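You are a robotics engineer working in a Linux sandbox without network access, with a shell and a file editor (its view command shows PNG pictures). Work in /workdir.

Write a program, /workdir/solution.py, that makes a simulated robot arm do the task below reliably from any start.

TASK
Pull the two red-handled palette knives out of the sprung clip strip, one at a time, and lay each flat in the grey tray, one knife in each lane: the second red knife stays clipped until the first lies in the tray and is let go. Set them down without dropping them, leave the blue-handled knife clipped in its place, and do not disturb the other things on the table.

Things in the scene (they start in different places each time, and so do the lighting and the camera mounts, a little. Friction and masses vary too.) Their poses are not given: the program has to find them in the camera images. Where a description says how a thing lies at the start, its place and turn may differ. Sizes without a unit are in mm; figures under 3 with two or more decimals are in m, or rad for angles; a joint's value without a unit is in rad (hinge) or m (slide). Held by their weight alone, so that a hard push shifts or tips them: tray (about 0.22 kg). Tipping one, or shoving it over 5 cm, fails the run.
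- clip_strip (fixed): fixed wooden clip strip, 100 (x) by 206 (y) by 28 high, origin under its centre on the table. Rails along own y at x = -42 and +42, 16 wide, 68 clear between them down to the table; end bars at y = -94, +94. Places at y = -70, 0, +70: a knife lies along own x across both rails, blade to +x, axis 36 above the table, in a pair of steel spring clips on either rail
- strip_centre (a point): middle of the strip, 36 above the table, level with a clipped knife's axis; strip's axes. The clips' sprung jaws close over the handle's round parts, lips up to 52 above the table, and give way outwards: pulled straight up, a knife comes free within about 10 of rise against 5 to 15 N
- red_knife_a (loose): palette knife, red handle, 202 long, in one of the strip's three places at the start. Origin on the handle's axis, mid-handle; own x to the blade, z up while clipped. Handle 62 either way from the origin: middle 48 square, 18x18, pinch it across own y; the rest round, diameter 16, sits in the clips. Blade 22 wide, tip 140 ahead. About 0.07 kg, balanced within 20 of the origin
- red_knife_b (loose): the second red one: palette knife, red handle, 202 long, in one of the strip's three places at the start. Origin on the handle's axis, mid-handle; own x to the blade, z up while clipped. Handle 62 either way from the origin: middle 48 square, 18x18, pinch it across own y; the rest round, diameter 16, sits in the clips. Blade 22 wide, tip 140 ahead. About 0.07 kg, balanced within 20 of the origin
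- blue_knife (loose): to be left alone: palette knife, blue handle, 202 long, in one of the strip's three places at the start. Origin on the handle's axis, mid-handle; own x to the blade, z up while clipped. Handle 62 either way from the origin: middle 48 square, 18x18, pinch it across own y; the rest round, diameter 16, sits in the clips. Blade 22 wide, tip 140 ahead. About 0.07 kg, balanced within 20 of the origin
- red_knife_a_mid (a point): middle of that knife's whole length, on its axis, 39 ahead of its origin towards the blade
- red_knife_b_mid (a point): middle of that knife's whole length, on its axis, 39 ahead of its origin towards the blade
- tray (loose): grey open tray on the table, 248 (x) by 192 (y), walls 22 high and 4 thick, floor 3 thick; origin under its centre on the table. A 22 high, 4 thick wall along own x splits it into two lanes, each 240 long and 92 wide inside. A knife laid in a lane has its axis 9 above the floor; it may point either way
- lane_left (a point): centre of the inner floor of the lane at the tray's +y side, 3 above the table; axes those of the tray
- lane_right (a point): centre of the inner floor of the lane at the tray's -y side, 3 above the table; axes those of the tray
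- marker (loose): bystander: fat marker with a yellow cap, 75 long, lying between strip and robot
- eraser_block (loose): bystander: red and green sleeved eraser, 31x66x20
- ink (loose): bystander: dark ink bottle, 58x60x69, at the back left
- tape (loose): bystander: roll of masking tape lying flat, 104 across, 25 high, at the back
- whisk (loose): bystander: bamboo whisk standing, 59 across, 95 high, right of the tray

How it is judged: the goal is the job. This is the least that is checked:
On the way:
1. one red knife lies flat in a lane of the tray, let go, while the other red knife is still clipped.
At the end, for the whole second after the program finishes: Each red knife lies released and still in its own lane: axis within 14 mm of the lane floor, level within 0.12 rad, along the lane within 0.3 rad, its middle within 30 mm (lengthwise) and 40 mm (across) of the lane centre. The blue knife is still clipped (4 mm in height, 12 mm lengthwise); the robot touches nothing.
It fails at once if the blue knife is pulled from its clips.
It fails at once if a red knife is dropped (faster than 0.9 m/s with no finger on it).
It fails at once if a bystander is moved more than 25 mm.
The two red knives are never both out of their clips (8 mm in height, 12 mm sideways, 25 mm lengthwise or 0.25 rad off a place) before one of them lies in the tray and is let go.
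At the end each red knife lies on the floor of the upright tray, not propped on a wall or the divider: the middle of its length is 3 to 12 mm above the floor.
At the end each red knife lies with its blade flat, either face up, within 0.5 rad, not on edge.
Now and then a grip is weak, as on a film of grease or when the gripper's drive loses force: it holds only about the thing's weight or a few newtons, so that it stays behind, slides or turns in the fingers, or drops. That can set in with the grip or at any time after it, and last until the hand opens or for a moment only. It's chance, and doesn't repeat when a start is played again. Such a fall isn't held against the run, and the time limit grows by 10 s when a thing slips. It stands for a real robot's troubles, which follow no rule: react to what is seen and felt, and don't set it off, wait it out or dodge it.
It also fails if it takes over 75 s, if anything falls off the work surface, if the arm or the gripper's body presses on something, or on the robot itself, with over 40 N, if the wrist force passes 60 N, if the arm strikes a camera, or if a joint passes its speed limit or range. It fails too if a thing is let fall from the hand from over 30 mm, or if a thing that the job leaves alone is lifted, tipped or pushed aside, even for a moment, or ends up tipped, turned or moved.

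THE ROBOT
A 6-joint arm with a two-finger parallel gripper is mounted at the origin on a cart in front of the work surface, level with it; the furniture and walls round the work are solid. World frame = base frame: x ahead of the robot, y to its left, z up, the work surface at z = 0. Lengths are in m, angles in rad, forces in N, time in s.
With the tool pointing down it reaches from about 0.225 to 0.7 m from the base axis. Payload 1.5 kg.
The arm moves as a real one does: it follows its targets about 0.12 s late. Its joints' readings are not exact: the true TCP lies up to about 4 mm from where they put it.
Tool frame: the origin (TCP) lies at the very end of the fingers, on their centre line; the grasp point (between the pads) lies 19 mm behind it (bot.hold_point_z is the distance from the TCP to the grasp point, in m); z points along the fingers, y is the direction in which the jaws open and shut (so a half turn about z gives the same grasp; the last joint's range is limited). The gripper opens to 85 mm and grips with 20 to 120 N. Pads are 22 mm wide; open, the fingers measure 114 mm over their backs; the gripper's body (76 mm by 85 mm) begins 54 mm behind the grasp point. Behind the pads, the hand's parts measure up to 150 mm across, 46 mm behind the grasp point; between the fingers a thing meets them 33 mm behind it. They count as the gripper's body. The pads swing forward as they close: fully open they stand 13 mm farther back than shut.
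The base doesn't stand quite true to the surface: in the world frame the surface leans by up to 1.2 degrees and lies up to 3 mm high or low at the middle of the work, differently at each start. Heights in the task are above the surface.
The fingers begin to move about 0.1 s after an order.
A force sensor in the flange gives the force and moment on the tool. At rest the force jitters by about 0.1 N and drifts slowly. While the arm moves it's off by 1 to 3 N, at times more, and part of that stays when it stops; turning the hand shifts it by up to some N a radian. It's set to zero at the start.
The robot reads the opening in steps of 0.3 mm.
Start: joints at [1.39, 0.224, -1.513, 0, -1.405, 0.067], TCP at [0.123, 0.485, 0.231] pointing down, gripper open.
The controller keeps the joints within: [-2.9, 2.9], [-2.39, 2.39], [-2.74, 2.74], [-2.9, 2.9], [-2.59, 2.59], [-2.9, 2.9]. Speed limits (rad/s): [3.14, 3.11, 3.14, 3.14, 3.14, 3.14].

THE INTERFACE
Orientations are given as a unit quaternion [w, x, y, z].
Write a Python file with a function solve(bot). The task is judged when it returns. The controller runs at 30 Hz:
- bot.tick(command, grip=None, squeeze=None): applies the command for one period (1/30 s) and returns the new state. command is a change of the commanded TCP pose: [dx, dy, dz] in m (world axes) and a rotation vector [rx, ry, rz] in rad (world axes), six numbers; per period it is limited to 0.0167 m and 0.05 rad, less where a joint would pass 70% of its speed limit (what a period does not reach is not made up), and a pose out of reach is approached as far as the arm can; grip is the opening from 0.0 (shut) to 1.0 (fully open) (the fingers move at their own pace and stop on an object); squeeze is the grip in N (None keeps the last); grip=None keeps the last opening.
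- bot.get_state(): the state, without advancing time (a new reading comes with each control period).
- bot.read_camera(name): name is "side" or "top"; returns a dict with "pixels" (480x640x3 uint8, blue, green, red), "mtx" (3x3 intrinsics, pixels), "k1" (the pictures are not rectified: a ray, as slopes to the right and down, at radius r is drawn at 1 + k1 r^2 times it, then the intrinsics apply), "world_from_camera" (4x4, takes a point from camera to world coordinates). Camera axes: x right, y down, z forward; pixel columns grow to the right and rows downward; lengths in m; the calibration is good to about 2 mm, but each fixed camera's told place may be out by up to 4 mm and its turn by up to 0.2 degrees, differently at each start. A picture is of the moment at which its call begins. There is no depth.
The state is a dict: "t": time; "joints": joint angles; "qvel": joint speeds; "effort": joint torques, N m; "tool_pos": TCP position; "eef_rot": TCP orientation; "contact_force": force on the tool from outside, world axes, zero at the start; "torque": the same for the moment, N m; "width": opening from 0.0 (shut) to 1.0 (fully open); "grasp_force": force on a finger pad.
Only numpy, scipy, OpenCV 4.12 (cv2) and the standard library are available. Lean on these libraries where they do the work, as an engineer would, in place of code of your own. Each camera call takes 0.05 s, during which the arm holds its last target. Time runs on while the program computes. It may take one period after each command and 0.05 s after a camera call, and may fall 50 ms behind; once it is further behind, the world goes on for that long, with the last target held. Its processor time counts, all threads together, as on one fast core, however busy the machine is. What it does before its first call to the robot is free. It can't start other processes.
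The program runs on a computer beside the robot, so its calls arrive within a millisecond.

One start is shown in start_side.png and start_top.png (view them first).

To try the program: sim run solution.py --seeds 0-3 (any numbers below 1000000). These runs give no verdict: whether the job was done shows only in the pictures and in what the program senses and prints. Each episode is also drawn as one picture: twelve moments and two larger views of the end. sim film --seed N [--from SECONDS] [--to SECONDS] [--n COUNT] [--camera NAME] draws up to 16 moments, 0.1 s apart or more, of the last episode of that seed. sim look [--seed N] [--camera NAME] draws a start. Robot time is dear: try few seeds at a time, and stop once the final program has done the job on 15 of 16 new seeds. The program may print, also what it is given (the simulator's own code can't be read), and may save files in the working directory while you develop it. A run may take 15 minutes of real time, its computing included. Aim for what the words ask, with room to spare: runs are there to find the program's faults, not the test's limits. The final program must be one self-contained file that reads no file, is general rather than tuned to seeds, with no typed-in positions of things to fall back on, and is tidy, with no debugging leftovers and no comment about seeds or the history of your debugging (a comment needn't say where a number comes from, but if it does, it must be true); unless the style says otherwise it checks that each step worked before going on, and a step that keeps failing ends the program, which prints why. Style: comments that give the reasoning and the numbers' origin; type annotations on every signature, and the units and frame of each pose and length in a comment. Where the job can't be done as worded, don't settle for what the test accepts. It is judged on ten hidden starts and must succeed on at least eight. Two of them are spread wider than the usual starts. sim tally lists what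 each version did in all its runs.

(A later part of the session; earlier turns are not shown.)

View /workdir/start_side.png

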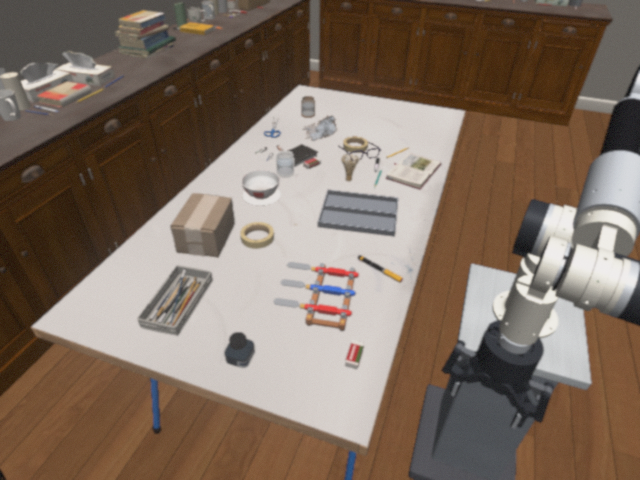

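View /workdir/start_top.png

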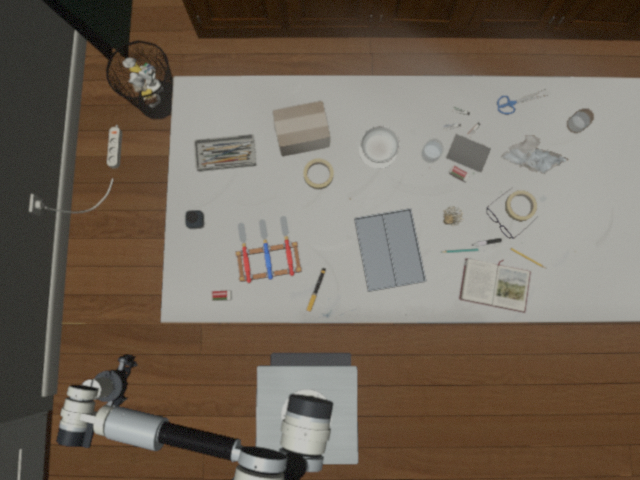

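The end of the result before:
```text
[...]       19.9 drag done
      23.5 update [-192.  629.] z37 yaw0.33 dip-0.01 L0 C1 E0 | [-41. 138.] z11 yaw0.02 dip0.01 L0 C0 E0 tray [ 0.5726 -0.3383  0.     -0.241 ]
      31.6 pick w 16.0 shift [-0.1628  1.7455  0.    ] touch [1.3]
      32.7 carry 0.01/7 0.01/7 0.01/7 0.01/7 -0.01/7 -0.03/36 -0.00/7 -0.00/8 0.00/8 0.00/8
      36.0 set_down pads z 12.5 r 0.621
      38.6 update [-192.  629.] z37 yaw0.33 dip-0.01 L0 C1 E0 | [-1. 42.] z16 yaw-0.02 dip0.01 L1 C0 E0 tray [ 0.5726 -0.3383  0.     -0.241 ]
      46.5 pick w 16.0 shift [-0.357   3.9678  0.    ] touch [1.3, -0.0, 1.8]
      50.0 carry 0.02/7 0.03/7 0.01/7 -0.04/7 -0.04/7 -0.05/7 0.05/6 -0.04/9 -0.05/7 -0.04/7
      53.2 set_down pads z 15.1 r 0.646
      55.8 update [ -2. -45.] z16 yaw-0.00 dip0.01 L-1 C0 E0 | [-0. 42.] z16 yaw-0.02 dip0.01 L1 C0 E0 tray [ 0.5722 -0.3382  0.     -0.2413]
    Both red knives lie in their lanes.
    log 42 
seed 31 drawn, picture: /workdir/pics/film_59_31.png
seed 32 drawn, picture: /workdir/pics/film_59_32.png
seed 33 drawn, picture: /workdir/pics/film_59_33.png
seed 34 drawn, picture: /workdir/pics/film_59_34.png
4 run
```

```bash
cd /workdir; sed -n 1,75p solution.py; echo ...; sed -n '/^class Arm/,/^# -* job/p' solution.py
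```

```bash
cd /workdir; sed -n '/^# -* job/,$p' solution.py; python3 -m pyflakes solution.py; wc -l solution.py; for n in $(grep -oE "^[A-Z_]+ =" solution.py | cut -d' ' -f1); do echo $n $(grep -cw $n solution.py); done | awk '$2<2'
```

```text
"""Moves the two red palette knives from the clip strip to the two lanes of the tray.

The program looks, moves one knife, and looks again, until the cameras show a red knife lying
in each lane. A knife that stayed behind, slid or fell is thereby simply found and picked anew.

Units are m, rad, N and s. Sizes of things are those of the task description. The arm works in
the world (base) frame. What the cameras find is in the table frame: the world frame as the top
camera's calibration has it, with z = 0 on the table. The two differ by some mm, which the hand
learns by touch (Scene.to_world).
"""
from __future__ import annotations

from dataclasses import dataclass, replace
from typing import Any, Callable, Iterator

import cv2
import numpy as np
from scipy.ndimage import binary_closing, label
from scipy.optimize import minimize
from scipy.spatial.transform import Rotation

cv2.setNumThreads(1)  # the time of all threads is counted, so more of them gain nothing

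Array = np.ndarray
UP = np.array([0.0, 0.0, 1.0])

# Knife, m, along its own x from its origin (mid-handle).
HANDLE_END = 0.062
HANDLE_HALF = 0.009  # half the side of the square middle
BLADE_TIP = 0.140
BLADE_HALF = 0.011  # half the blade's width
KNIFE_MID = 0.039
PAINT_END = 0.058  # the red reaches this far either way, as measured in the pictures

# Strip, m, in its own frame.
CLIP_AXIS = 0.036
STRIP_HALF = np.array([0.050, 0.103])
RAIL_TOP = 0.028

# Tray, m, in its own frame.
TRAY_HALF = np.array([0.124, 0.096])
WALL_TOP = 0.022
WALL = 0.004
FLOOR = 0.003
LANE_Y = 0.048

# The part of the table that is searched: the arm's reach of 0.7 m plus half a tray.
SEARCH_CENTRE = np.array([0.52, 0.0, 0.0])
SEARCH_HALF = (0.34, 0.72)  # m, along world x and y


# Hand, m.
STROKE = 0.085
PAD_HALF = 0.011
FINGER = 0.0145  # thickness: (114 over the backs - 85 opening) / 2
NARROW = 0.032  # the least opening that clears a handle with the cameras' error
# The fingertips pass the knife's axis by this much, which keeps them 3 mm over the strip's end
# bars (an outer knife is too near those for a finger to go between) and 4 mm over the tray floor.
GRIP_DEPTH = 0.005
GRIP_ALONG = 0.007  # from the origin towards the blade; the pads are still all on the square

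# Heights above the table, m.
CARRY_Z = 0.085  # knife's axis: clear of the clips (52 mm) and the ink (69 mm), yet a short fall
TRAVEL_Z = 0.125  # empty hand: clear of the whisk (95 mm)
# TCP, world, m: drawn in towards the base and away from the side camera, hiding none of the work.
PARK = np.array([0.22, -0.15, 0.16])


class Failure(Exception):
    """The job cannot be finished; the message says why."""


class Mishap(Exception):
    """This try at a knife went wrong, but the hand is empty and another may follow."""

...
class Arm:
    """Straight, force-guarded moves. A pose is TCP x, y, z (world, m), yaw, pitch, roll (rad)."""

    RATE = 30  # control periods a second

    def __init__(self, bot: Any) -> None:
        self.bot = bot
        self.state = bot.get_state()
        self.target = np.zeros(6)
        self.target = self.pose
        self.contact = self.target[:3]  # TCP (world, m) at the last touch

    @property
    def pose(self) -> Array:
        """Measured pose, its angles taken on the turn nearest the target's."""
        w, x, y, z = self.state["eef_rot"]
        angles = Rotation.from_quat([x, y, z, w]).as_euler("ZYX") - [0, 0, np.pi]
        return np.r_[self.state["tool_pos"], self.target[3:] + wrap(angles - self.target[3:])]

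    @property
    def force(self) -> Array:
        """Wrist force, N, world. Its zero wanders by several N, so only changes are used."""
        return np.array(self.state["contact_force"])

    @property
    def opening(self) -> float:
        """Distance between the pads, m."""
        return self.state["width"] * STROKE

    def step(self, pose: Array, **hand: float) -> None:
        """One control period with `pose` as the target."""
        turn = hand_rotation(pose[3:]) * hand_rotation(self.target[3:]).inv()
        self.state = self.bot.tick(np.r_[pose[:3] - self.target[:3], turn.as_rotvec()], **hand)
        self.target = pose.copy()

    def rest(self, seconds: float) -> Array:
        """Holds still; returns the force (N, world) averaged over the last 0.1 s."""
        forces = []
        for _ in range(round(seconds * self.RATE)):
            self.step(self.target)
            forces.append(self.force)
        return np.mean(forces[-3:], axis=0)

    def fingers(self, opening: float, squeeze: float = 20.0, wait: bool = True) -> None:
        """Orders an `opening` (m) and a `squeeze` (N), and waits until the fingers stop."""
        self.step(self.target, grip=opening / STROKE, squeeze=squeeze)
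        if wait:
            self.rest(0.17)  # they start 0.1 s late
            for _ in range(15):
                before = self.opening
                self.rest(0.1)
                if abs(self.opening - before) < 0.0005:  # under two steps of the reading
                    break

    def move(self, position: Array, angles: Array | None = None, speed: float = 0.3,
             guard: float = 15.0, stop: Callable[[], bool] | None = None) -> bool:
        """Eases to `position` (world, m) at a mean `speed` (m/s); tells whether it got there.

        Ends early if the force changes by `guard` (N) or if `stop` says so. With the arm's lag
        that is too late against anything hard, so a move must end short of it and the rest be
        left to lower_to_touch. The peak speed is 1.5 times the mean: 0.3 m/s and 0.8 rad/s stay
        within what one period allows.
        """
        start, zero = self.target, self.force
        change = np.r_[position, start[3:] if angles is None else angles] - start
        length = np.linalg.norm(change[:3])
        seconds = max(length / speed, np.linalg.norm(change[3:]) / 0.8,
                      np.sqrt(6 * length / 1.5), 0.1)  # the third keeps to 1.5 m/s^2
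        for share in np.linspace(0, 1, int(np.ceil(seconds * self.RATE)) + 1)[1:]:
            self.step(start + change * share ** 2 * (3 - 2 * share))
            if np.linalg.norm(self.force - zero) > guard:
                self.step(self.pose)  # takes back the lead that the target has on the arm
                return False
            if stop is not None and stop():
                return False
        return True

    def settle(self) -> None:
        """Waits for the arm to catch up, and makes up for what the controller left out."""
        goal = self.target
        for _ in range(3):
            self.rest(0.2)
            for _ in range(self.RATE):
                if np.abs(self.state["qvel"]).max() < 0.02:
                    break
                self.step(self.target)
            miss = goal - self.pose
            # Friction in the joints alone leaves up to about 3 mm.
            if np.linalg.norm(miss[:3]) < 0.005 and np.linalg.norm(miss[3:]) < 0.02:
                return
            self.target = self.pose
            self.move(goal[:3], goal[3:], speed=0.1)
        raise Failure(f"the arm does not reach {goal[:3].round(3)}")

    def lower_to_touch(self, floor: float, threshold: float = 3.0,
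                       ease_off: bool = False) -> bool:
        """Creeps down until something pushes back by `threshold` (N) or world z is `floor` (m).

        At 15 mm/s the arm's lag adds some 15 N to the contact. With `ease_off` that pressure is
        taken away again, so that moving fingers do not drag the tray with them.
        """
        zero = self.rest(0.1)
        creep = np.r_[UP * 0.015 / self.RATE, 0, 0, 0]
        while self.force[2] - zero[2] < threshold:
            if self.pose[2] < floor or self.target[2] < floor - 0.006:
                self.step(np.r_[self.target[:2], floor, self.target[3:]])
                return False
            self.step(self.target - creep)
        self.contact = self.pose[:3]
        if ease_off:
            contact = np.r_[self.target[:2], self.contact[2], self.target[3:]]
            # Friction in the joints holds the arm until the target is some mm the other way.
            for count in range(15):
                self.step(contact + count * creep)
                if count > 3 and self.force[2] - zero[2] < 2.0:
                    break
            self.step(contact + creep)
        return True

    def yield_sideways(self, zero: Array) -> None:
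        """Shifts along the jaws until the force there is back at `zero` (N, world)."""
        jaws = across(self.target[3])
        sense = np.sign((self.force - zero) @ jaws)
        for _ in range(self.RATE):  # at most 15 mm, the room that the open fingers had
            push = (self.force - zero) @ jaws
            if push * sense < 2.0:
                break
            self.step(self.target + np.r_[jaws * sense * 0.015 / self.RATE, 0, 0, 0])
        lead = (self.target - self.pose)[:3] @ jaws
        self.step(self.target - np.r_[jaws * lead, 0, 0, 0])  # or the arm would run on by its lag


# --------------------------------------------------------------------------------- scene

class Scene:
    """What is known of the table and the things on it, in the table frame."""

    def __init__(self, bot: Any) -> None:
        self.bot = bot
        self.touches: list[Array] = []  # points of the table's surface, world, m
        self.shift = np.zeros(3)  # world minus table frame in x and y, m
        self.photograph()
        x, y, yaw = find_tray([self.top, self.side])
        self.tray, _ = fit_tray(self.top, np.array([x, y, 0.0, yaw]))  # x, y, z in m, yaw in rad
        tray_seen, explained = fit_tray(self.side, self.tray)
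        if explained < 0.5:
            raise Failure("the tray is not to be seen")
        self.places = [knife_between(ends) for ends in self.red_handles(CLIP_AXIS)]
        self.blue = self.find_blue(self.places[0].origin, 0.22)  # two places and half a handle
        # The side camera puts things some mm away from where the top one does, mostly because
        # the table leans. That is measured at both ends of the work and taken out in side_at.
        blue_seen = trace_bar(self.side, blueness, self.blue.origin, self.blue.axis, UP).mean(0)
        self.parallax = np.array([self.blue.origin - blue_seen, (self.tray - tray_seen)[:3]])
        self.marks = np.array([self.blue.origin, self.tray[:3]])
        self.knives = list(self.places)
        centre = np.mean([knife.origin for knife in [*self.places, self.blue]], axis=0)
        self.strip = np.r_[centre, self.blue.yaw]  # x, y, z in m, yaw in rad
        self.flat_blade = self.blade_brightness(self.blue)[:, 1:2]

    def photograph(self) -> None:
        """Takes fresh pictures with both cameras."""
        self.top, self.side = (make_view([self.bot.read_camera(name) for _ in range(2)])
                               for name in ("top", "side"))

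    def red_handles(self, height: float) -> list[Array]:
        """Butt and collar (m) of both red handles, as the top camera sees them at `height` (m)."""
        bars = find_bars(self.top, redness, SEARCH_CENTRE + UP * height, heading(0), across(0),
                         SEARCH_HALF, 2)
        if len(bars) < 2:
            raise Failure(f"{len(bars)} of the two red knives can be seen")
        return [blade_last(self.top, ends) for ends in bars]

    def find_blue(self, near: Array, reach: float) -> Knife:
        """The clipped blue knife, sought within `reach` (m) of `near` (m)."""
        bars = find_bars(self.top, blueness, near, heading(0), across(0), (reach, reach), 1)
        if not bars:
            raise Failure("the blue knife is not to be seen in the strip")
        return knife_between(blade_last(self.top, bars[0]))

    def side_at(self, view: View, point: Array) -> View:
        """A side `view`, shifted so that it agrees with the top camera around `point` (m)."""
        span = (self.marks[1] - self.marks[0])[:2]
        share = (point - self.marks[0])[:2] @ span / (span @ span)
        return replace(view, eye=view.eye + np.array([1 - share, share]) @ self.parallax)

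    def update(self) -> None:
        """Finds the red knives and the tray again. The arm has to be parked."""
        self.photograph()
        self.knives = [triangulate(self.top, self.side_at(self.side, ends.mean(0)), ends)
                       for ends in self.red_handles(WALL_TOP)]
        self.tray, _ = fit_tray(self.top, self.tray)
        blue = self.find_blue(self.blue.origin, 0.09)
        if np.linalg.norm(blue.origin - self.blue.origin) > 0.012:
            raise Failure("the blue knife has left its place")

    def to_world(self, point: Array) -> Array:
        """World position (m) of a table-frame `point` (m).

        The table is a plane fitted to the touches (good to 1.5 mm) and drawn towards level
        by its stated tolerances, 3 mm at the middle of the work and 1.2 degrees.
        """
        def terms(at: Array) -> Array:
            return np.r_[1.0, (at - SEARCH_CENTRE)[:2]]

        rows = [*np.diag([1 / 0.003, 1 / 0.02, 1 / 0.02])]
        rows += [terms(touch) / 0.0015 for touch in self.touches]
        heights = [0, 0, 0] + [touch[2] / 0.0015 for touch in self.touches]
        plane = np.linalg.lstsq(np.array(rows), np.array(heights, float), rcond=None)[0]
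        return point + self.shift + UP * (terms(point) @ plane)

    def to_table(self, point: Array) -> Array:
        """Table-frame position (m) of a world `point` (m)."""
        return 2 * point - self.to_world(point)

    def clear_above(self, spot: Array) -> Array:
        """Lowest point (world, m) over a handle at `spot` (world, m) where fingers meet nothing."""
        by_strip = np.all(np.abs(local_xy(self.strip, spot)) < STRIP_HALF + 0.05)
        tallest = 0.052 if by_strip else 0.025  # m: the clips' lips; the tape and the tray's walls
        height = max(self.to_world(np.r_[spot[:2], tallest])[2], spot[2] + HANDLE_HALF)
        return np.r_[spot[:2], height + 0.008]

    def room(self, points: Array) -> float:
        """Least level distance (m) from `points` (m) to a tray wall or the strip, if as low."""
        in_tray = np.abs(local_xy(self.tray, points))
        beyond = np.max(in_tray - (TRAY_HALF - WALL / 2), axis=-1)
        to_wall = np.where(beyond > 0, beyond, np.minimum(-beyond, in_tray[..., 1])) - WALL / 2
        to_strip = np.max(np.abs(local_xy(self.strip, points)) - STRIP_HALF, axis=-1)
        return min(to_wall[points[..., 2] < WALL_TOP + 0.003].min(initial=1.0),
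                   to_strip[points[..., 2] < RAIL_TOP].min(initial=1.0))

    def strayed(self, knife: Knife) -> float:
        """How far (m) `knife` is from the nearer of the red knives' places in the strip."""
        return min(np.linalg.norm(knife.origin - place.origin) for place in self.places)

    def is_clipped(self, knife: Knife) -> bool:
        """Whether `knife` is where a red knife was at the start, to within the cameras' error."""
        # One that rests on top of the clips' lips is 12 mm higher.
        return (self.strayed(knife) < 0.009 and abs(knife.dip) < 0.1
                and abs(wrap(knife.yaw - self.places[0].yaw)) < 0.06)

    def lane_of(self, knife: Knife) -> int:
        """+1 or -1 if `knife` lies on the floor of the left or the right lane, else 0."""
        ends = local_xy(self.tray, np.array([knife.at(-HANDLE_END), knife.at(BLADE_TIP)]))
        lane = int(np.sign(ends[0, 1]))
        room = np.array([TRAY_HALF[0] - WALL, LANE_Y - WALL / 2 - 0.006])  # for its axis
        inside = np.all(np.abs(ends - [0, lane * LANE_Y]) < room + [0.002, 0])
        along = abs(wrap(knife.yaw - self.tray[3], np.pi)) < 0.25  # the task allows 0.3
        low = knife.origin[2] < FLOOR + HANDLE_HALF + 0.009  # on the other knife it is 18 higher
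        return lane if inside and along and low else 0

    def blade_brightness(self, knife: Knife) -> Array:
        """Brightness along three lines 4 mm apart on the blade, from above and from the side."""
        points = grid(knife.at(0.108), knife.axis, across(knife.yaw), (0.016, 0.004), 0.004)
        views = self.top, self.side_at(self.side, knife.origin)
        return np.array([view.sample(points).mean(axis=(0, 2)) for view in views])

    def is_on_edge(self, knife: Knife) -> bool:
        """Whether the blade of a lying `knife` looks unlike the blue one's did at the start.

        In the pictures flat blades matched to 3 % from above and 10 % from the side. One on
        edge is a third darker from the side, and from above mostly shows what it stands on.
        """
        from_above, from_side = self.blade_brightness(knife) / self.flat_blade
        return bool(np.median(np.abs(from_above - 1)) > 0.08 or from_side.max() < 0.8)


# ----------------------------------------------------------------------------------- job
```

```text
# ----------------------------------------------------------------------------------- job

def footprints(spot: Array, yaw: float, opening: float) -> Array:
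    """Grids of points (m) under the two fingertips, `opening` (m) apart round `spot` (m)."""
    return np.array([grid(spot + sign * across(yaw) * (opening + FINGER) / 2 - UP * GRIP_DEPTH,
                          heading(yaw), across(yaw), (PAD_HALF + 0.003, FINGER / 2), 0.001)
                     for sign in (1, -1)])


class Job:
    """The steps of moving the knives."""

    TRIES = 8  # a step takes 7 to 15 s, so the time limit has no room for more

    def __init__(self, bot: Any) -> None:
        self.bot = bot
        self.scene = Scene(bot)
        self.arm = Arm(bot)
        self.facing = 1  # +1 if the held knife's blade is on the tool's +x side, else -1
        self.tried: list[Array] = []  # where stray knives have been pinched, table frame, m

    def run(self) -> None:
        """Works on the knives until one lies flat in each lane."""
        for _ in range(self.TRIES):
            try:
                if not self.next_step():
                    return
            except Mishap as mishap:
                print(f"{self.arm.state['t']:.1f} s: {mishap}; looking again")
            self.travel(PARK, 0.0)
            self.scene.update()
        if self.unfinished():
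            raise Failure(f"the knives are not both flat in their lanes after {self.TRIES} tries")

    def lanes(self) -> dict[int, Knife]:
        """The knife that counts for each occupied lane: of two, the one nearer its centre line."""
        scene = self.scene
        order = sorted(scene.knives, reverse=True,
                       key=lambda k: abs(abs(local_xy(scene.tray, k.origin)[1]) - LANE_Y))
        return {scene.lane_of(knife): knife for knife in order if scene.lane_of(knife)}

    def unfinished(self) -> list[Knife]:
        """The red knives that do not yet lie flat in a lane of their own."""
        done = [knife for knife in self.lanes().values() if not self.scene.is_on_edge(knife)]
        return [knife for knife in self.scene.knives if knife not in done]

    def next_step(self) -> bool:
        """Does what the last pictures call for; False if there is nothing left to do.

        A knife that is out of its clips goes first, since the other has to stay until it is
        laid. Else the order is right knife first and left lane first: then the red knife that
        is not held does not end up behind the held one in the side camera's picture.
        """
        scene, lanes, waiting = self.scene, self.lanes(), self.unfinished()
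        if not waiting:
            return False
        if all(map(scene.is_clipped, waiting)):
            knife = min(waiting, key=lambda k: k.origin[1])
        else:
            knife = max(waiting, key=scene.strayed)
        lane = scene.lane_of(knife)
        off_centre = local_xy(scene.tray, knife.origin)[1] - lane * LANE_Y
        if knife in lanes.values() and abs(off_centre) < 0.009:  # room for leaning fingers
            self.turn_flat(knife, lane)
        elif (shift := self.shift_for_room(knife)) is not None:
            self.drag(knife, shift)
        else:
            self.pick(knife)
            self.set_down(*self.carry(1 if lanes.get(1, knife) is knife else -1))
        return True

    def shift_for_room(self, knife: Knife) -> Array | None:
        """The sideways shift (m) that `knife` needs, if it lies too tight to be straddled."""
        def room(offset: float) -> float:
            spot = knife.at(GRIP_ALONG) + offset * across(knife.yaw)
            path = np.linspace(knife.at(GRIP_ALONG), spot, 20)
            if self.scene.room(path) < 0:  # it cannot pass through a wall
                return -1.0
            return self.scene.room(footprints(spot, knife.yaw, NARROW))

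        if room(0.0) > 0.003:
            return None
        # The nearest place with 12 mm to spare, else the roomiest within 40 mm.
        offset = max(np.arange(-0.04, 0.041, 0.002), key=lambda o: (min(room(o), 0.012), -abs(o)))
        return offset * across(knife.yaw) if abs(offset) > 0.005 and room(offset) > 0 else None

    def drag(self, knife: Knife, shift: Array) -> None:
        """Presses shut fingertips on a lying `knife` and slides it by the level `shift` (m).

        The pads' width goes across the handle, since a narrower contact makes it roll. They are
        set 5 mm along `shift` to miss what it lies against, which stands higher than it.
        """
        arm, distance = self.arm, np.linalg.norm(shift)
        top = self.scene.to_world(knife.at(GRIP_ALONG) + UP * HANDLE_HALF
                                  + shift / distance * 0.005)
        bearing = np.arctan2(top[1], top[0])
        arm.fingers(0.0, wait=False)
        self.travel(np.r_[top[:2], TRAVEL_Z],
                    bearing + wrap(knife.yaw + np.pi / 2 - bearing, np.pi))
        arm.move(self.scene.clear_above(top - UP * HANDLE_HALF), speed=0.12)
        zero = arm.rest(0.2)
        if not arm.lower_to_touch(top[2] - 0.010):
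            raise Mishap("no handle is felt where it was seen")
        arm.step(np.r_[arm.target[:2], arm.contact[2], arm.target[3:]])
        count = int(distance / 0.02 * arm.RATE) + 1  # at 20 mm/s
        for _ in range(count):
            # Keeps to 10 N; 0.3 mm/s for each N off is slow enough for the arm's lag.
            rise = 0.0003 * ((arm.force - zero)[2] - 10.0) / arm.RATE
            arm.step(arm.target + np.r_[shift / count + UP * rise, 0, 0, 0])
            if np.linalg.norm(arm.force - zero) > 40.0:
                raise Mishap("the knife does not slide")
        arm.rest(0.15)

    def turn_flat(self, knife: Knife, lane: int) -> None:
        """Rolls a `knife` that stands on edge in the middle of `lane` onto its face.

        Pinched by its round part with the hand leaning outwards, and set down with the hand
        leaning inwards, it has turned 1.02 rad; from 0.79 on it tips the rest of the way. The
        leans are as large as the floor (at the pinch) and the divider (at the release) allow.
        """
        arm, scene = self.arm, self.scene
        along = 0.041  # m: the middle of the round part on the blade's side
        yaw = scene.tray[3] + wrap(knife.yaw - scene.tray[3], np.pi)
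        outwards = np.array([yaw, 0, -0.30 * lane])
        facing = np.sign(knife.axis @ heading(yaw))
        # Tipping past the lower finger swings the blade outwards by about 0.2 rad.
        inwards = np.array([scene.tray[3] - 0.15 * lane * facing, 0, 0.72 * lane])
        spot = scene.to_world(knife.at(along))
        arm.fingers(NARROW, wait=False)
        self.travel(np.r_[spot[:2], TRAVEL_Z], yaw)
        arm.move(spot + UP * 0.035, outwards, speed=0.15)
        arm.settle()
        arm.move(spot + UP * 0.016, speed=0.05)
        # The lower fingertip meets the floor; nearly shut, the pads get past the handle's axis.
        for opening in (0.021, 0.0):
            arm.rest(0.2)
            if not arm.lower_to_touch(spot[2] - 0.015, ease_off=True):
                raise Mishap("the tray's floor is not felt beside the knife")
            arm.fingers(opening, squeeze=40.0)
        self.check_held("the fingers missed the round part")

        goal = (scene.tray[:3] + lane * LANE_Y * across(scene.tray[3])
                + facing * (along - KNIFE_MID) * heading(scene.tray[3]))
        goal = scene.to_world(goal + UP * (FLOOR + HANDLE_HALF))
        arm.move(arm.target[:3] + UP * 0.020, guard=25.0)
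        arm.move(goal + UP * 0.030, inwards)
        arm.settle()
        self.check_held("the knife slipped out of the fingers")
        arm.move(goal + UP * 0.017, speed=0.05)
        arm.rest(0.2)
        if not arm.lower_to_touch(goal[2] - 0.012, 6.0, ease_off=True):
            raise Failure("the tray's floor is not felt where it should be")
        # The hand shifts as it opens, so that the lower finger does not dig into the floor.
        tool = hand_rotation(inwards).as_matrix()
        upper_jaw = tool[:, 1] * np.sign(tool[2, 1])
        start, shut = arm.target, arm.opening
        for gap in np.linspace(0, 0.012, 15):
            arm.step(start + np.r_[upper_jaw * gap / 2, 0, 0, 0], grip=(shut + gap) / STROKE)
        arm.rest(0.2)
        arm.move(arm.target[:3] - tool[:, 2] * 0.03, speed=0.05, guard=25.0)

    def travel(self, position: Array, yaw: float) -> None:
        """Takes the empty hand up, and then to `position` (world, m) and `yaw` (rad)."""
        arm = self.arm
        up = np.r_[arm.target[:2], max(arm.target[2], TRAVEL_Z)]
        # Wide guards: lifting off unloads the wrist, and turning shifts its zero by up to 10 N.
        if not (arm.move(up, guard=45.0) and arm.move(position, np.array([yaw, 0, 0]), guard=25.0)):
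            raise Failure("the empty hand ran into something")
        arm.settle()

    def pick(self, knife: Knife) -> None:
        """Pinches `knife` across its handle and lifts it to the carrying height."""
        arm, scene = self.arm, self.scene
        clipped = scene.is_clipped(knife)
        # 50 mm leaves 16 mm beside the handle and 21 mm to the next knife.
        along, opening = (GRIP_ALONG, 0.050) if clipped else self.choose_pinch(knife)
        # The last joint is the base's bearing less the hand's yaw, and ends at 2.9 rad.
        bearing = np.arctan2(knife.origin[1], knife.origin[0])
        self.facing = 1 if abs(knife.yaw - bearing) < 2.6 else -1
        yaw = knife.yaw if self.facing > 0 else wrap(knife.yaw + np.pi)
        spot = scene.to_world(knife.at(along))
        arm.fingers(0.0 if clipped else opening, wait=False)
        self.travel(np.r_[spot[:2], TRAVEL_Z], yaw)
        if clipped:
            spot[2] = self.feel_handle(spot)
            arm.fingers(opening)
        self.straddle(spot, clipped)

        zero = arm.rest(0.1)
        arm.fingers(0.0)
        if not 0.012 < arm.opening < 0.027:  # from the round part to the square's diagonal
            found = arm.opening
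            arm.fingers(opening)
            raise Mishap(f"the fingers closed to {found * 1000:.0f} mm, not on a handle")
        arm.yield_sideways(zero)  # centred on the knife, the hand pulls straight
        # One clip may let go before the other: 7 N at 42 mm must not turn the knife in the pads.
        arm.fingers(0.0, squeeze=70.0, wait=False)
        arm.rest(0.2)

        start = arm.target[:3]
        if clipped:  # how far the hand had to give is the cameras' error
            scene.shift += across(yaw) * ((arm.pose[:3] - spot) @ across(yaw))
        # The clips let go within 10 mm and 15 N, and the squeeze preloads the wrist by 20 N.
        if not arm.move(start + UP * 0.025, speed=0.03, guard=50.0):
            arm.move(start, speed=0.03, guard=60.0)
            arm.fingers(opening)
            raise Mishap("the knife does not come free")
        self.check_held("the knife stayed behind")
        top = scene.to_world(np.r_[spot[:2], max(CARRY_Z, knife.origin[2] + 0.04)])[2]
        arm.move(np.r_[start[:2], top - GRIP_DEPTH], speed=0.1, guard=30.0)
        arm.rest(0.2)

    def feel_handle(self, spot: Array) -> float:
        """World z (m) of a clipped knife's axis near `spot` (world, m), felt with shut fingers.

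        The table's height is unsure by more than the fingertips' room above the strip.
        """
        arm = self.arm
        # m: the table's 3 in height and 6 by its lean, the TCP's 4, and 3 spare; less once felt.
        unsure = 0.007 if self.scene.touches else 0.016
        arm.move(spot + UP * (HANDLE_HALF + unsure), speed=0.12)
        arm.rest(0.2)
        if not arm.lower_to_touch(spot[2] + HANDLE_HALF - 0.015):
            raise Mishap("no handle is felt where it was seen")
        axis_z = arm.contact[2] - HANDLE_HALF
        self.scene.touches.append(np.r_[spot[:2], axis_z - CLIP_AXIS])
        arm.move(np.r_[spot[:2], axis_z + HANDLE_HALF + 0.008], guard=30.0)
        return axis_z

    def choose_pinch(self, knife: Knife) -> tuple[float, float]:
        """Where along a stray `knife` (m) and how far open (m) the fingers have most room."""
        scene = self.scene

        def cost(pinch: tuple[float, float]) -> float:
            along, opening = pinch
            spot = knife.at(along)
            total = abs(along - GRIP_ALONG) / 0.04 + (0.046 - opening) / 0.03
            total += sum(np.linalg.norm(spot - old) < 0.008 for old in self.tried)
            under = footprints(spot, knife.yaw, opening)
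            total += np.clip(0.005 - scene.room(under), 0, 0.01) / 0.002
            # Other things show in the picture, where bare table or floor is of one colour.
            return total + sum(scene.top.sample(tip).std(axis=(0, 1)).max() / 15 for tip in under)

        along, opening = min(((along, opening) for opening in (0.046, NARROW) for along in
                              (GRIP_ALONG, 0.013, -0.003, -0.013, 0.038, -0.038)), key=cost)
        self.tried.append(knife.at(along))
        return along, opening

    def straddle(self, spot: Array, felt: bool) -> None:
        """Lowers the open fingers round a handle whose axis is at `spot` (world, m).

        Unless its height has been `felt`, they creep, and may well meet what the knife lies on.
        """
        arm = self.arm
        swing = 0.004  # m: the pads swing up to 3 mm forward as they close, so they need room
        if felt:
            if not arm.move(spot - UP * GRIP_DEPTH, speed=0.035, guard=7.0):
                raise Mishap("something is in the way of the fingers")
        else:
            arm.move(self.scene.clear_above(spot), speed=0.12)
            arm.rest(0.2)
            arm.lower_to_touch(spot[2] - GRIP_DEPTH - swing - 0.001)
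            reached = arm.pose[2]
            if reached > spot[2]:  # the pads would get only a sliver of the handle
                raise Mishap("something is in the way of the fingers")
            arm.move(np.r_[spot[:2], reached + swing], guard=30.0)
            arm.rest(0.2)
        arm.rest(0.2)

    def check_held(self, otherwise: str) -> None:
        """Raises a Mishap saying `otherwise` if the fingers have shut on nothing."""
        if self.arm.opening < 0.004:
            raise Mishap(otherwise)

    def pads(self) -> Array:
        """Where the pads hold a knife's axis, table frame, m."""
        pose = self.arm.pose
        return self.scene.to_table(pose[:3] - hand_rotation(pose[3:]).apply(UP * GRIP_DEPTH))

    def hand_at(self, pads: Array, angles: Array) -> Array:
        """TCP (world, m) that puts the pads at `pads` (table frame, m) with `angles` (rad)."""
        return self.scene.to_world(pads) + hand_rotation(angles).apply(UP * GRIP_DEPTH)

    def inspect(self, before: tuple[float, float]) -> tuple[float, float]:
        """The held knife's dip (rad), and how far ahead of its origin it is pinched (m).

        If the camera cannot see it although the fingers feel it, `before` still stands.
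        """
        self.check_held("the knife slipped out of the fingers")
        self.arm.state = self.bot.get_state()
        pads, forward = self.pads(), self.facing * heading(self.arm.pose[3])
        side = self.scene.side_at(make_view([self.bot.read_camera("side")]), pads)
        knife = find_held(side, pads, forward)
        if knife is None:
            return before
        dip = np.arctan2(-knife.axis[2], knife.axis @ forward)
        return float(dip), float((pads - knife.origin) @ knife.axis)

    def carry(self, lane: int) -> tuple[Array, float, float]:
        """Takes the held knife over `lane`, watching whether it slides or turns.

        Returns where the pads have to end (table frame, m), the knife's dip (rad), and the
        distance (m) from the pads to its lower end.
        """
        arm, tray = self.arm, self.scene.tray
        dip, along = self.inspect((0.0, GRIP_ALONG))
        ticks = 0

        def turned() -> bool:
            nonlocal ticks
            ticks += 1
            self.check_held("the knife slipped out of the fingers")
            return ticks % 10 == 0 and abs(self.inspect((dip, along))[0] - dip) > 0.2

        def lower_arm() -> float:
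            return BLADE_TIP - along if dip > 0 else HANDLE_END + along

        def height() -> float:
            return max(CARRY_Z, 0.062 + lower_arm() * abs(np.sin(dip)))  # 10 mm over the clips

        for _ in range(6):
            if abs(dip) > 0.15:
                # Leaning by 0.35 rad, the wrist is still well short of straight (its singular
                # pose) at a near tray, and the hand is clear of the walls.
                pitch = np.clip(arm.target[4] - self.facing * dip, -0.35, 0.35)
                angles = np.array([arm.target[3], pitch, 0])
                arm.move(self.hand_at(np.r_[self.pads()[:2], height()], angles), angles, 0.15)
                arm.settle()
                dip, along = self.inspect((dip, along))
            # 3 mm towards the divider keeps the hand's body further from things beside the tray.
            centre = tray[:3] + lane * (LANE_Y - 0.003) * across(tray[3])
            goal = centre + self.facing * (along - KNIFE_MID) * heading(tray[3])
            goal[2] = FLOOR + HANDLE_HALF
            angles = np.array([tray[3], arm.target[4], 0])
            over = self.hand_at(np.r_[goal[:2], height()], angles)
            if np.linalg.norm((over - arm.target[:3])[:2]) < 0.012:
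                return goal, dip, lower_arm()
            if arm.move(over, angles, speed=0.25, guard=12.0, stop=turned):
                arm.settle()
            else:
                arm.rest(0.3)
            dip, along = self.inspect((dip, along))
        raise Failure("the knife cannot be brought over its lane")

    def set_down(self, goal: Array, dip: float, lower_arm: float) -> None:
        """Lays the knife down with the pads at `goal` (table frame, m) and lets go.

        If it still dips (rad), its lower end, `lower_arm` (m) from the pads, lands first, and
        the hand swings down about that end while the knife turns level between the pads.
        """
        arm = self.arm
        angles = arm.target[3:]
        to_end = np.sign(dip) * self.facing * heading(angles[0]) * lower_arm
        unsure = 0.022  # m: 8 for the table's height, 14 if the knife has slid down the pads

        def landed(slope: float) -> Array:
            """TCP (world, m) with the lower end on the floor and the knife at `slope` (rad)."""
            return self.hand_at(goal + to_end * (1 - np.cos(slope))
                                + UP * lower_arm * np.sin(slope), angles)

        arm.move(landed(abs(dip)) + UP * unsure, speed=0.09, guard=10.0)
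        arm.rest(0.2)
        if abs(dip) > 0.06:
            arm.lower_to_touch(max(landed(abs(dip))[2] - 0.008, landed(0.0)[2]))
            if arm.state["grasp_force"] > 40.0:
                # The pads give 1.4 mm between 20 and 70 N; slackened so, they let the knife turn.
                arm.fingers(arm.opening + 0.0014)
            last = np.arcsin(min(unsure / lower_arm, 1))  # below this slope, only creep
            for slope in np.arange(last, abs(dip) - 0.1, 0.2)[::-1]:
                if not arm.move(landed(slope), speed=0.03, guard=10.0):
                    break
            arm.rest(0.2)
        self.check_held("the knife slipped out of the fingers")
        # 6 N is more than it takes to turn the knife in the pads, so that is the floor.
        if not arm.lower_to_touch(landed(0.0)[2] - 0.014, 6.0, ease_off=True):
            raise Failure("the tray's floor is not felt where it should be")
        if abs(dip) < 0.06 and abs(arm.contact[2] - landed(0.0)[2]) < 0.008:  # it has not slid
            self.scene.touches.append(arm.contact - UP * (goal[2] - GRIP_DEPTH))
        if self.pads()[2] > goal[2] + 0.025:
            raise Failure("the knife is stopped too high above its lane to be let go")
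        # 34 mm frees the blade's 22, and leaves the fingers' backs 11 mm from the divider.
        arm.fingers(0.034)
        if arm.opening < 0.028:
            raise Failure("the fingers do not open")


def solve(bot: Any) -> None:
    """Does the job, or prints why it cannot be done."""
    try:
        Job(bot).run()
        print("Both red knives lie in their lanes.")
    except Failure as failure:
        print(f"Stopped: {failure}.")
1067 solution.py
BLADE_HALF 1
```

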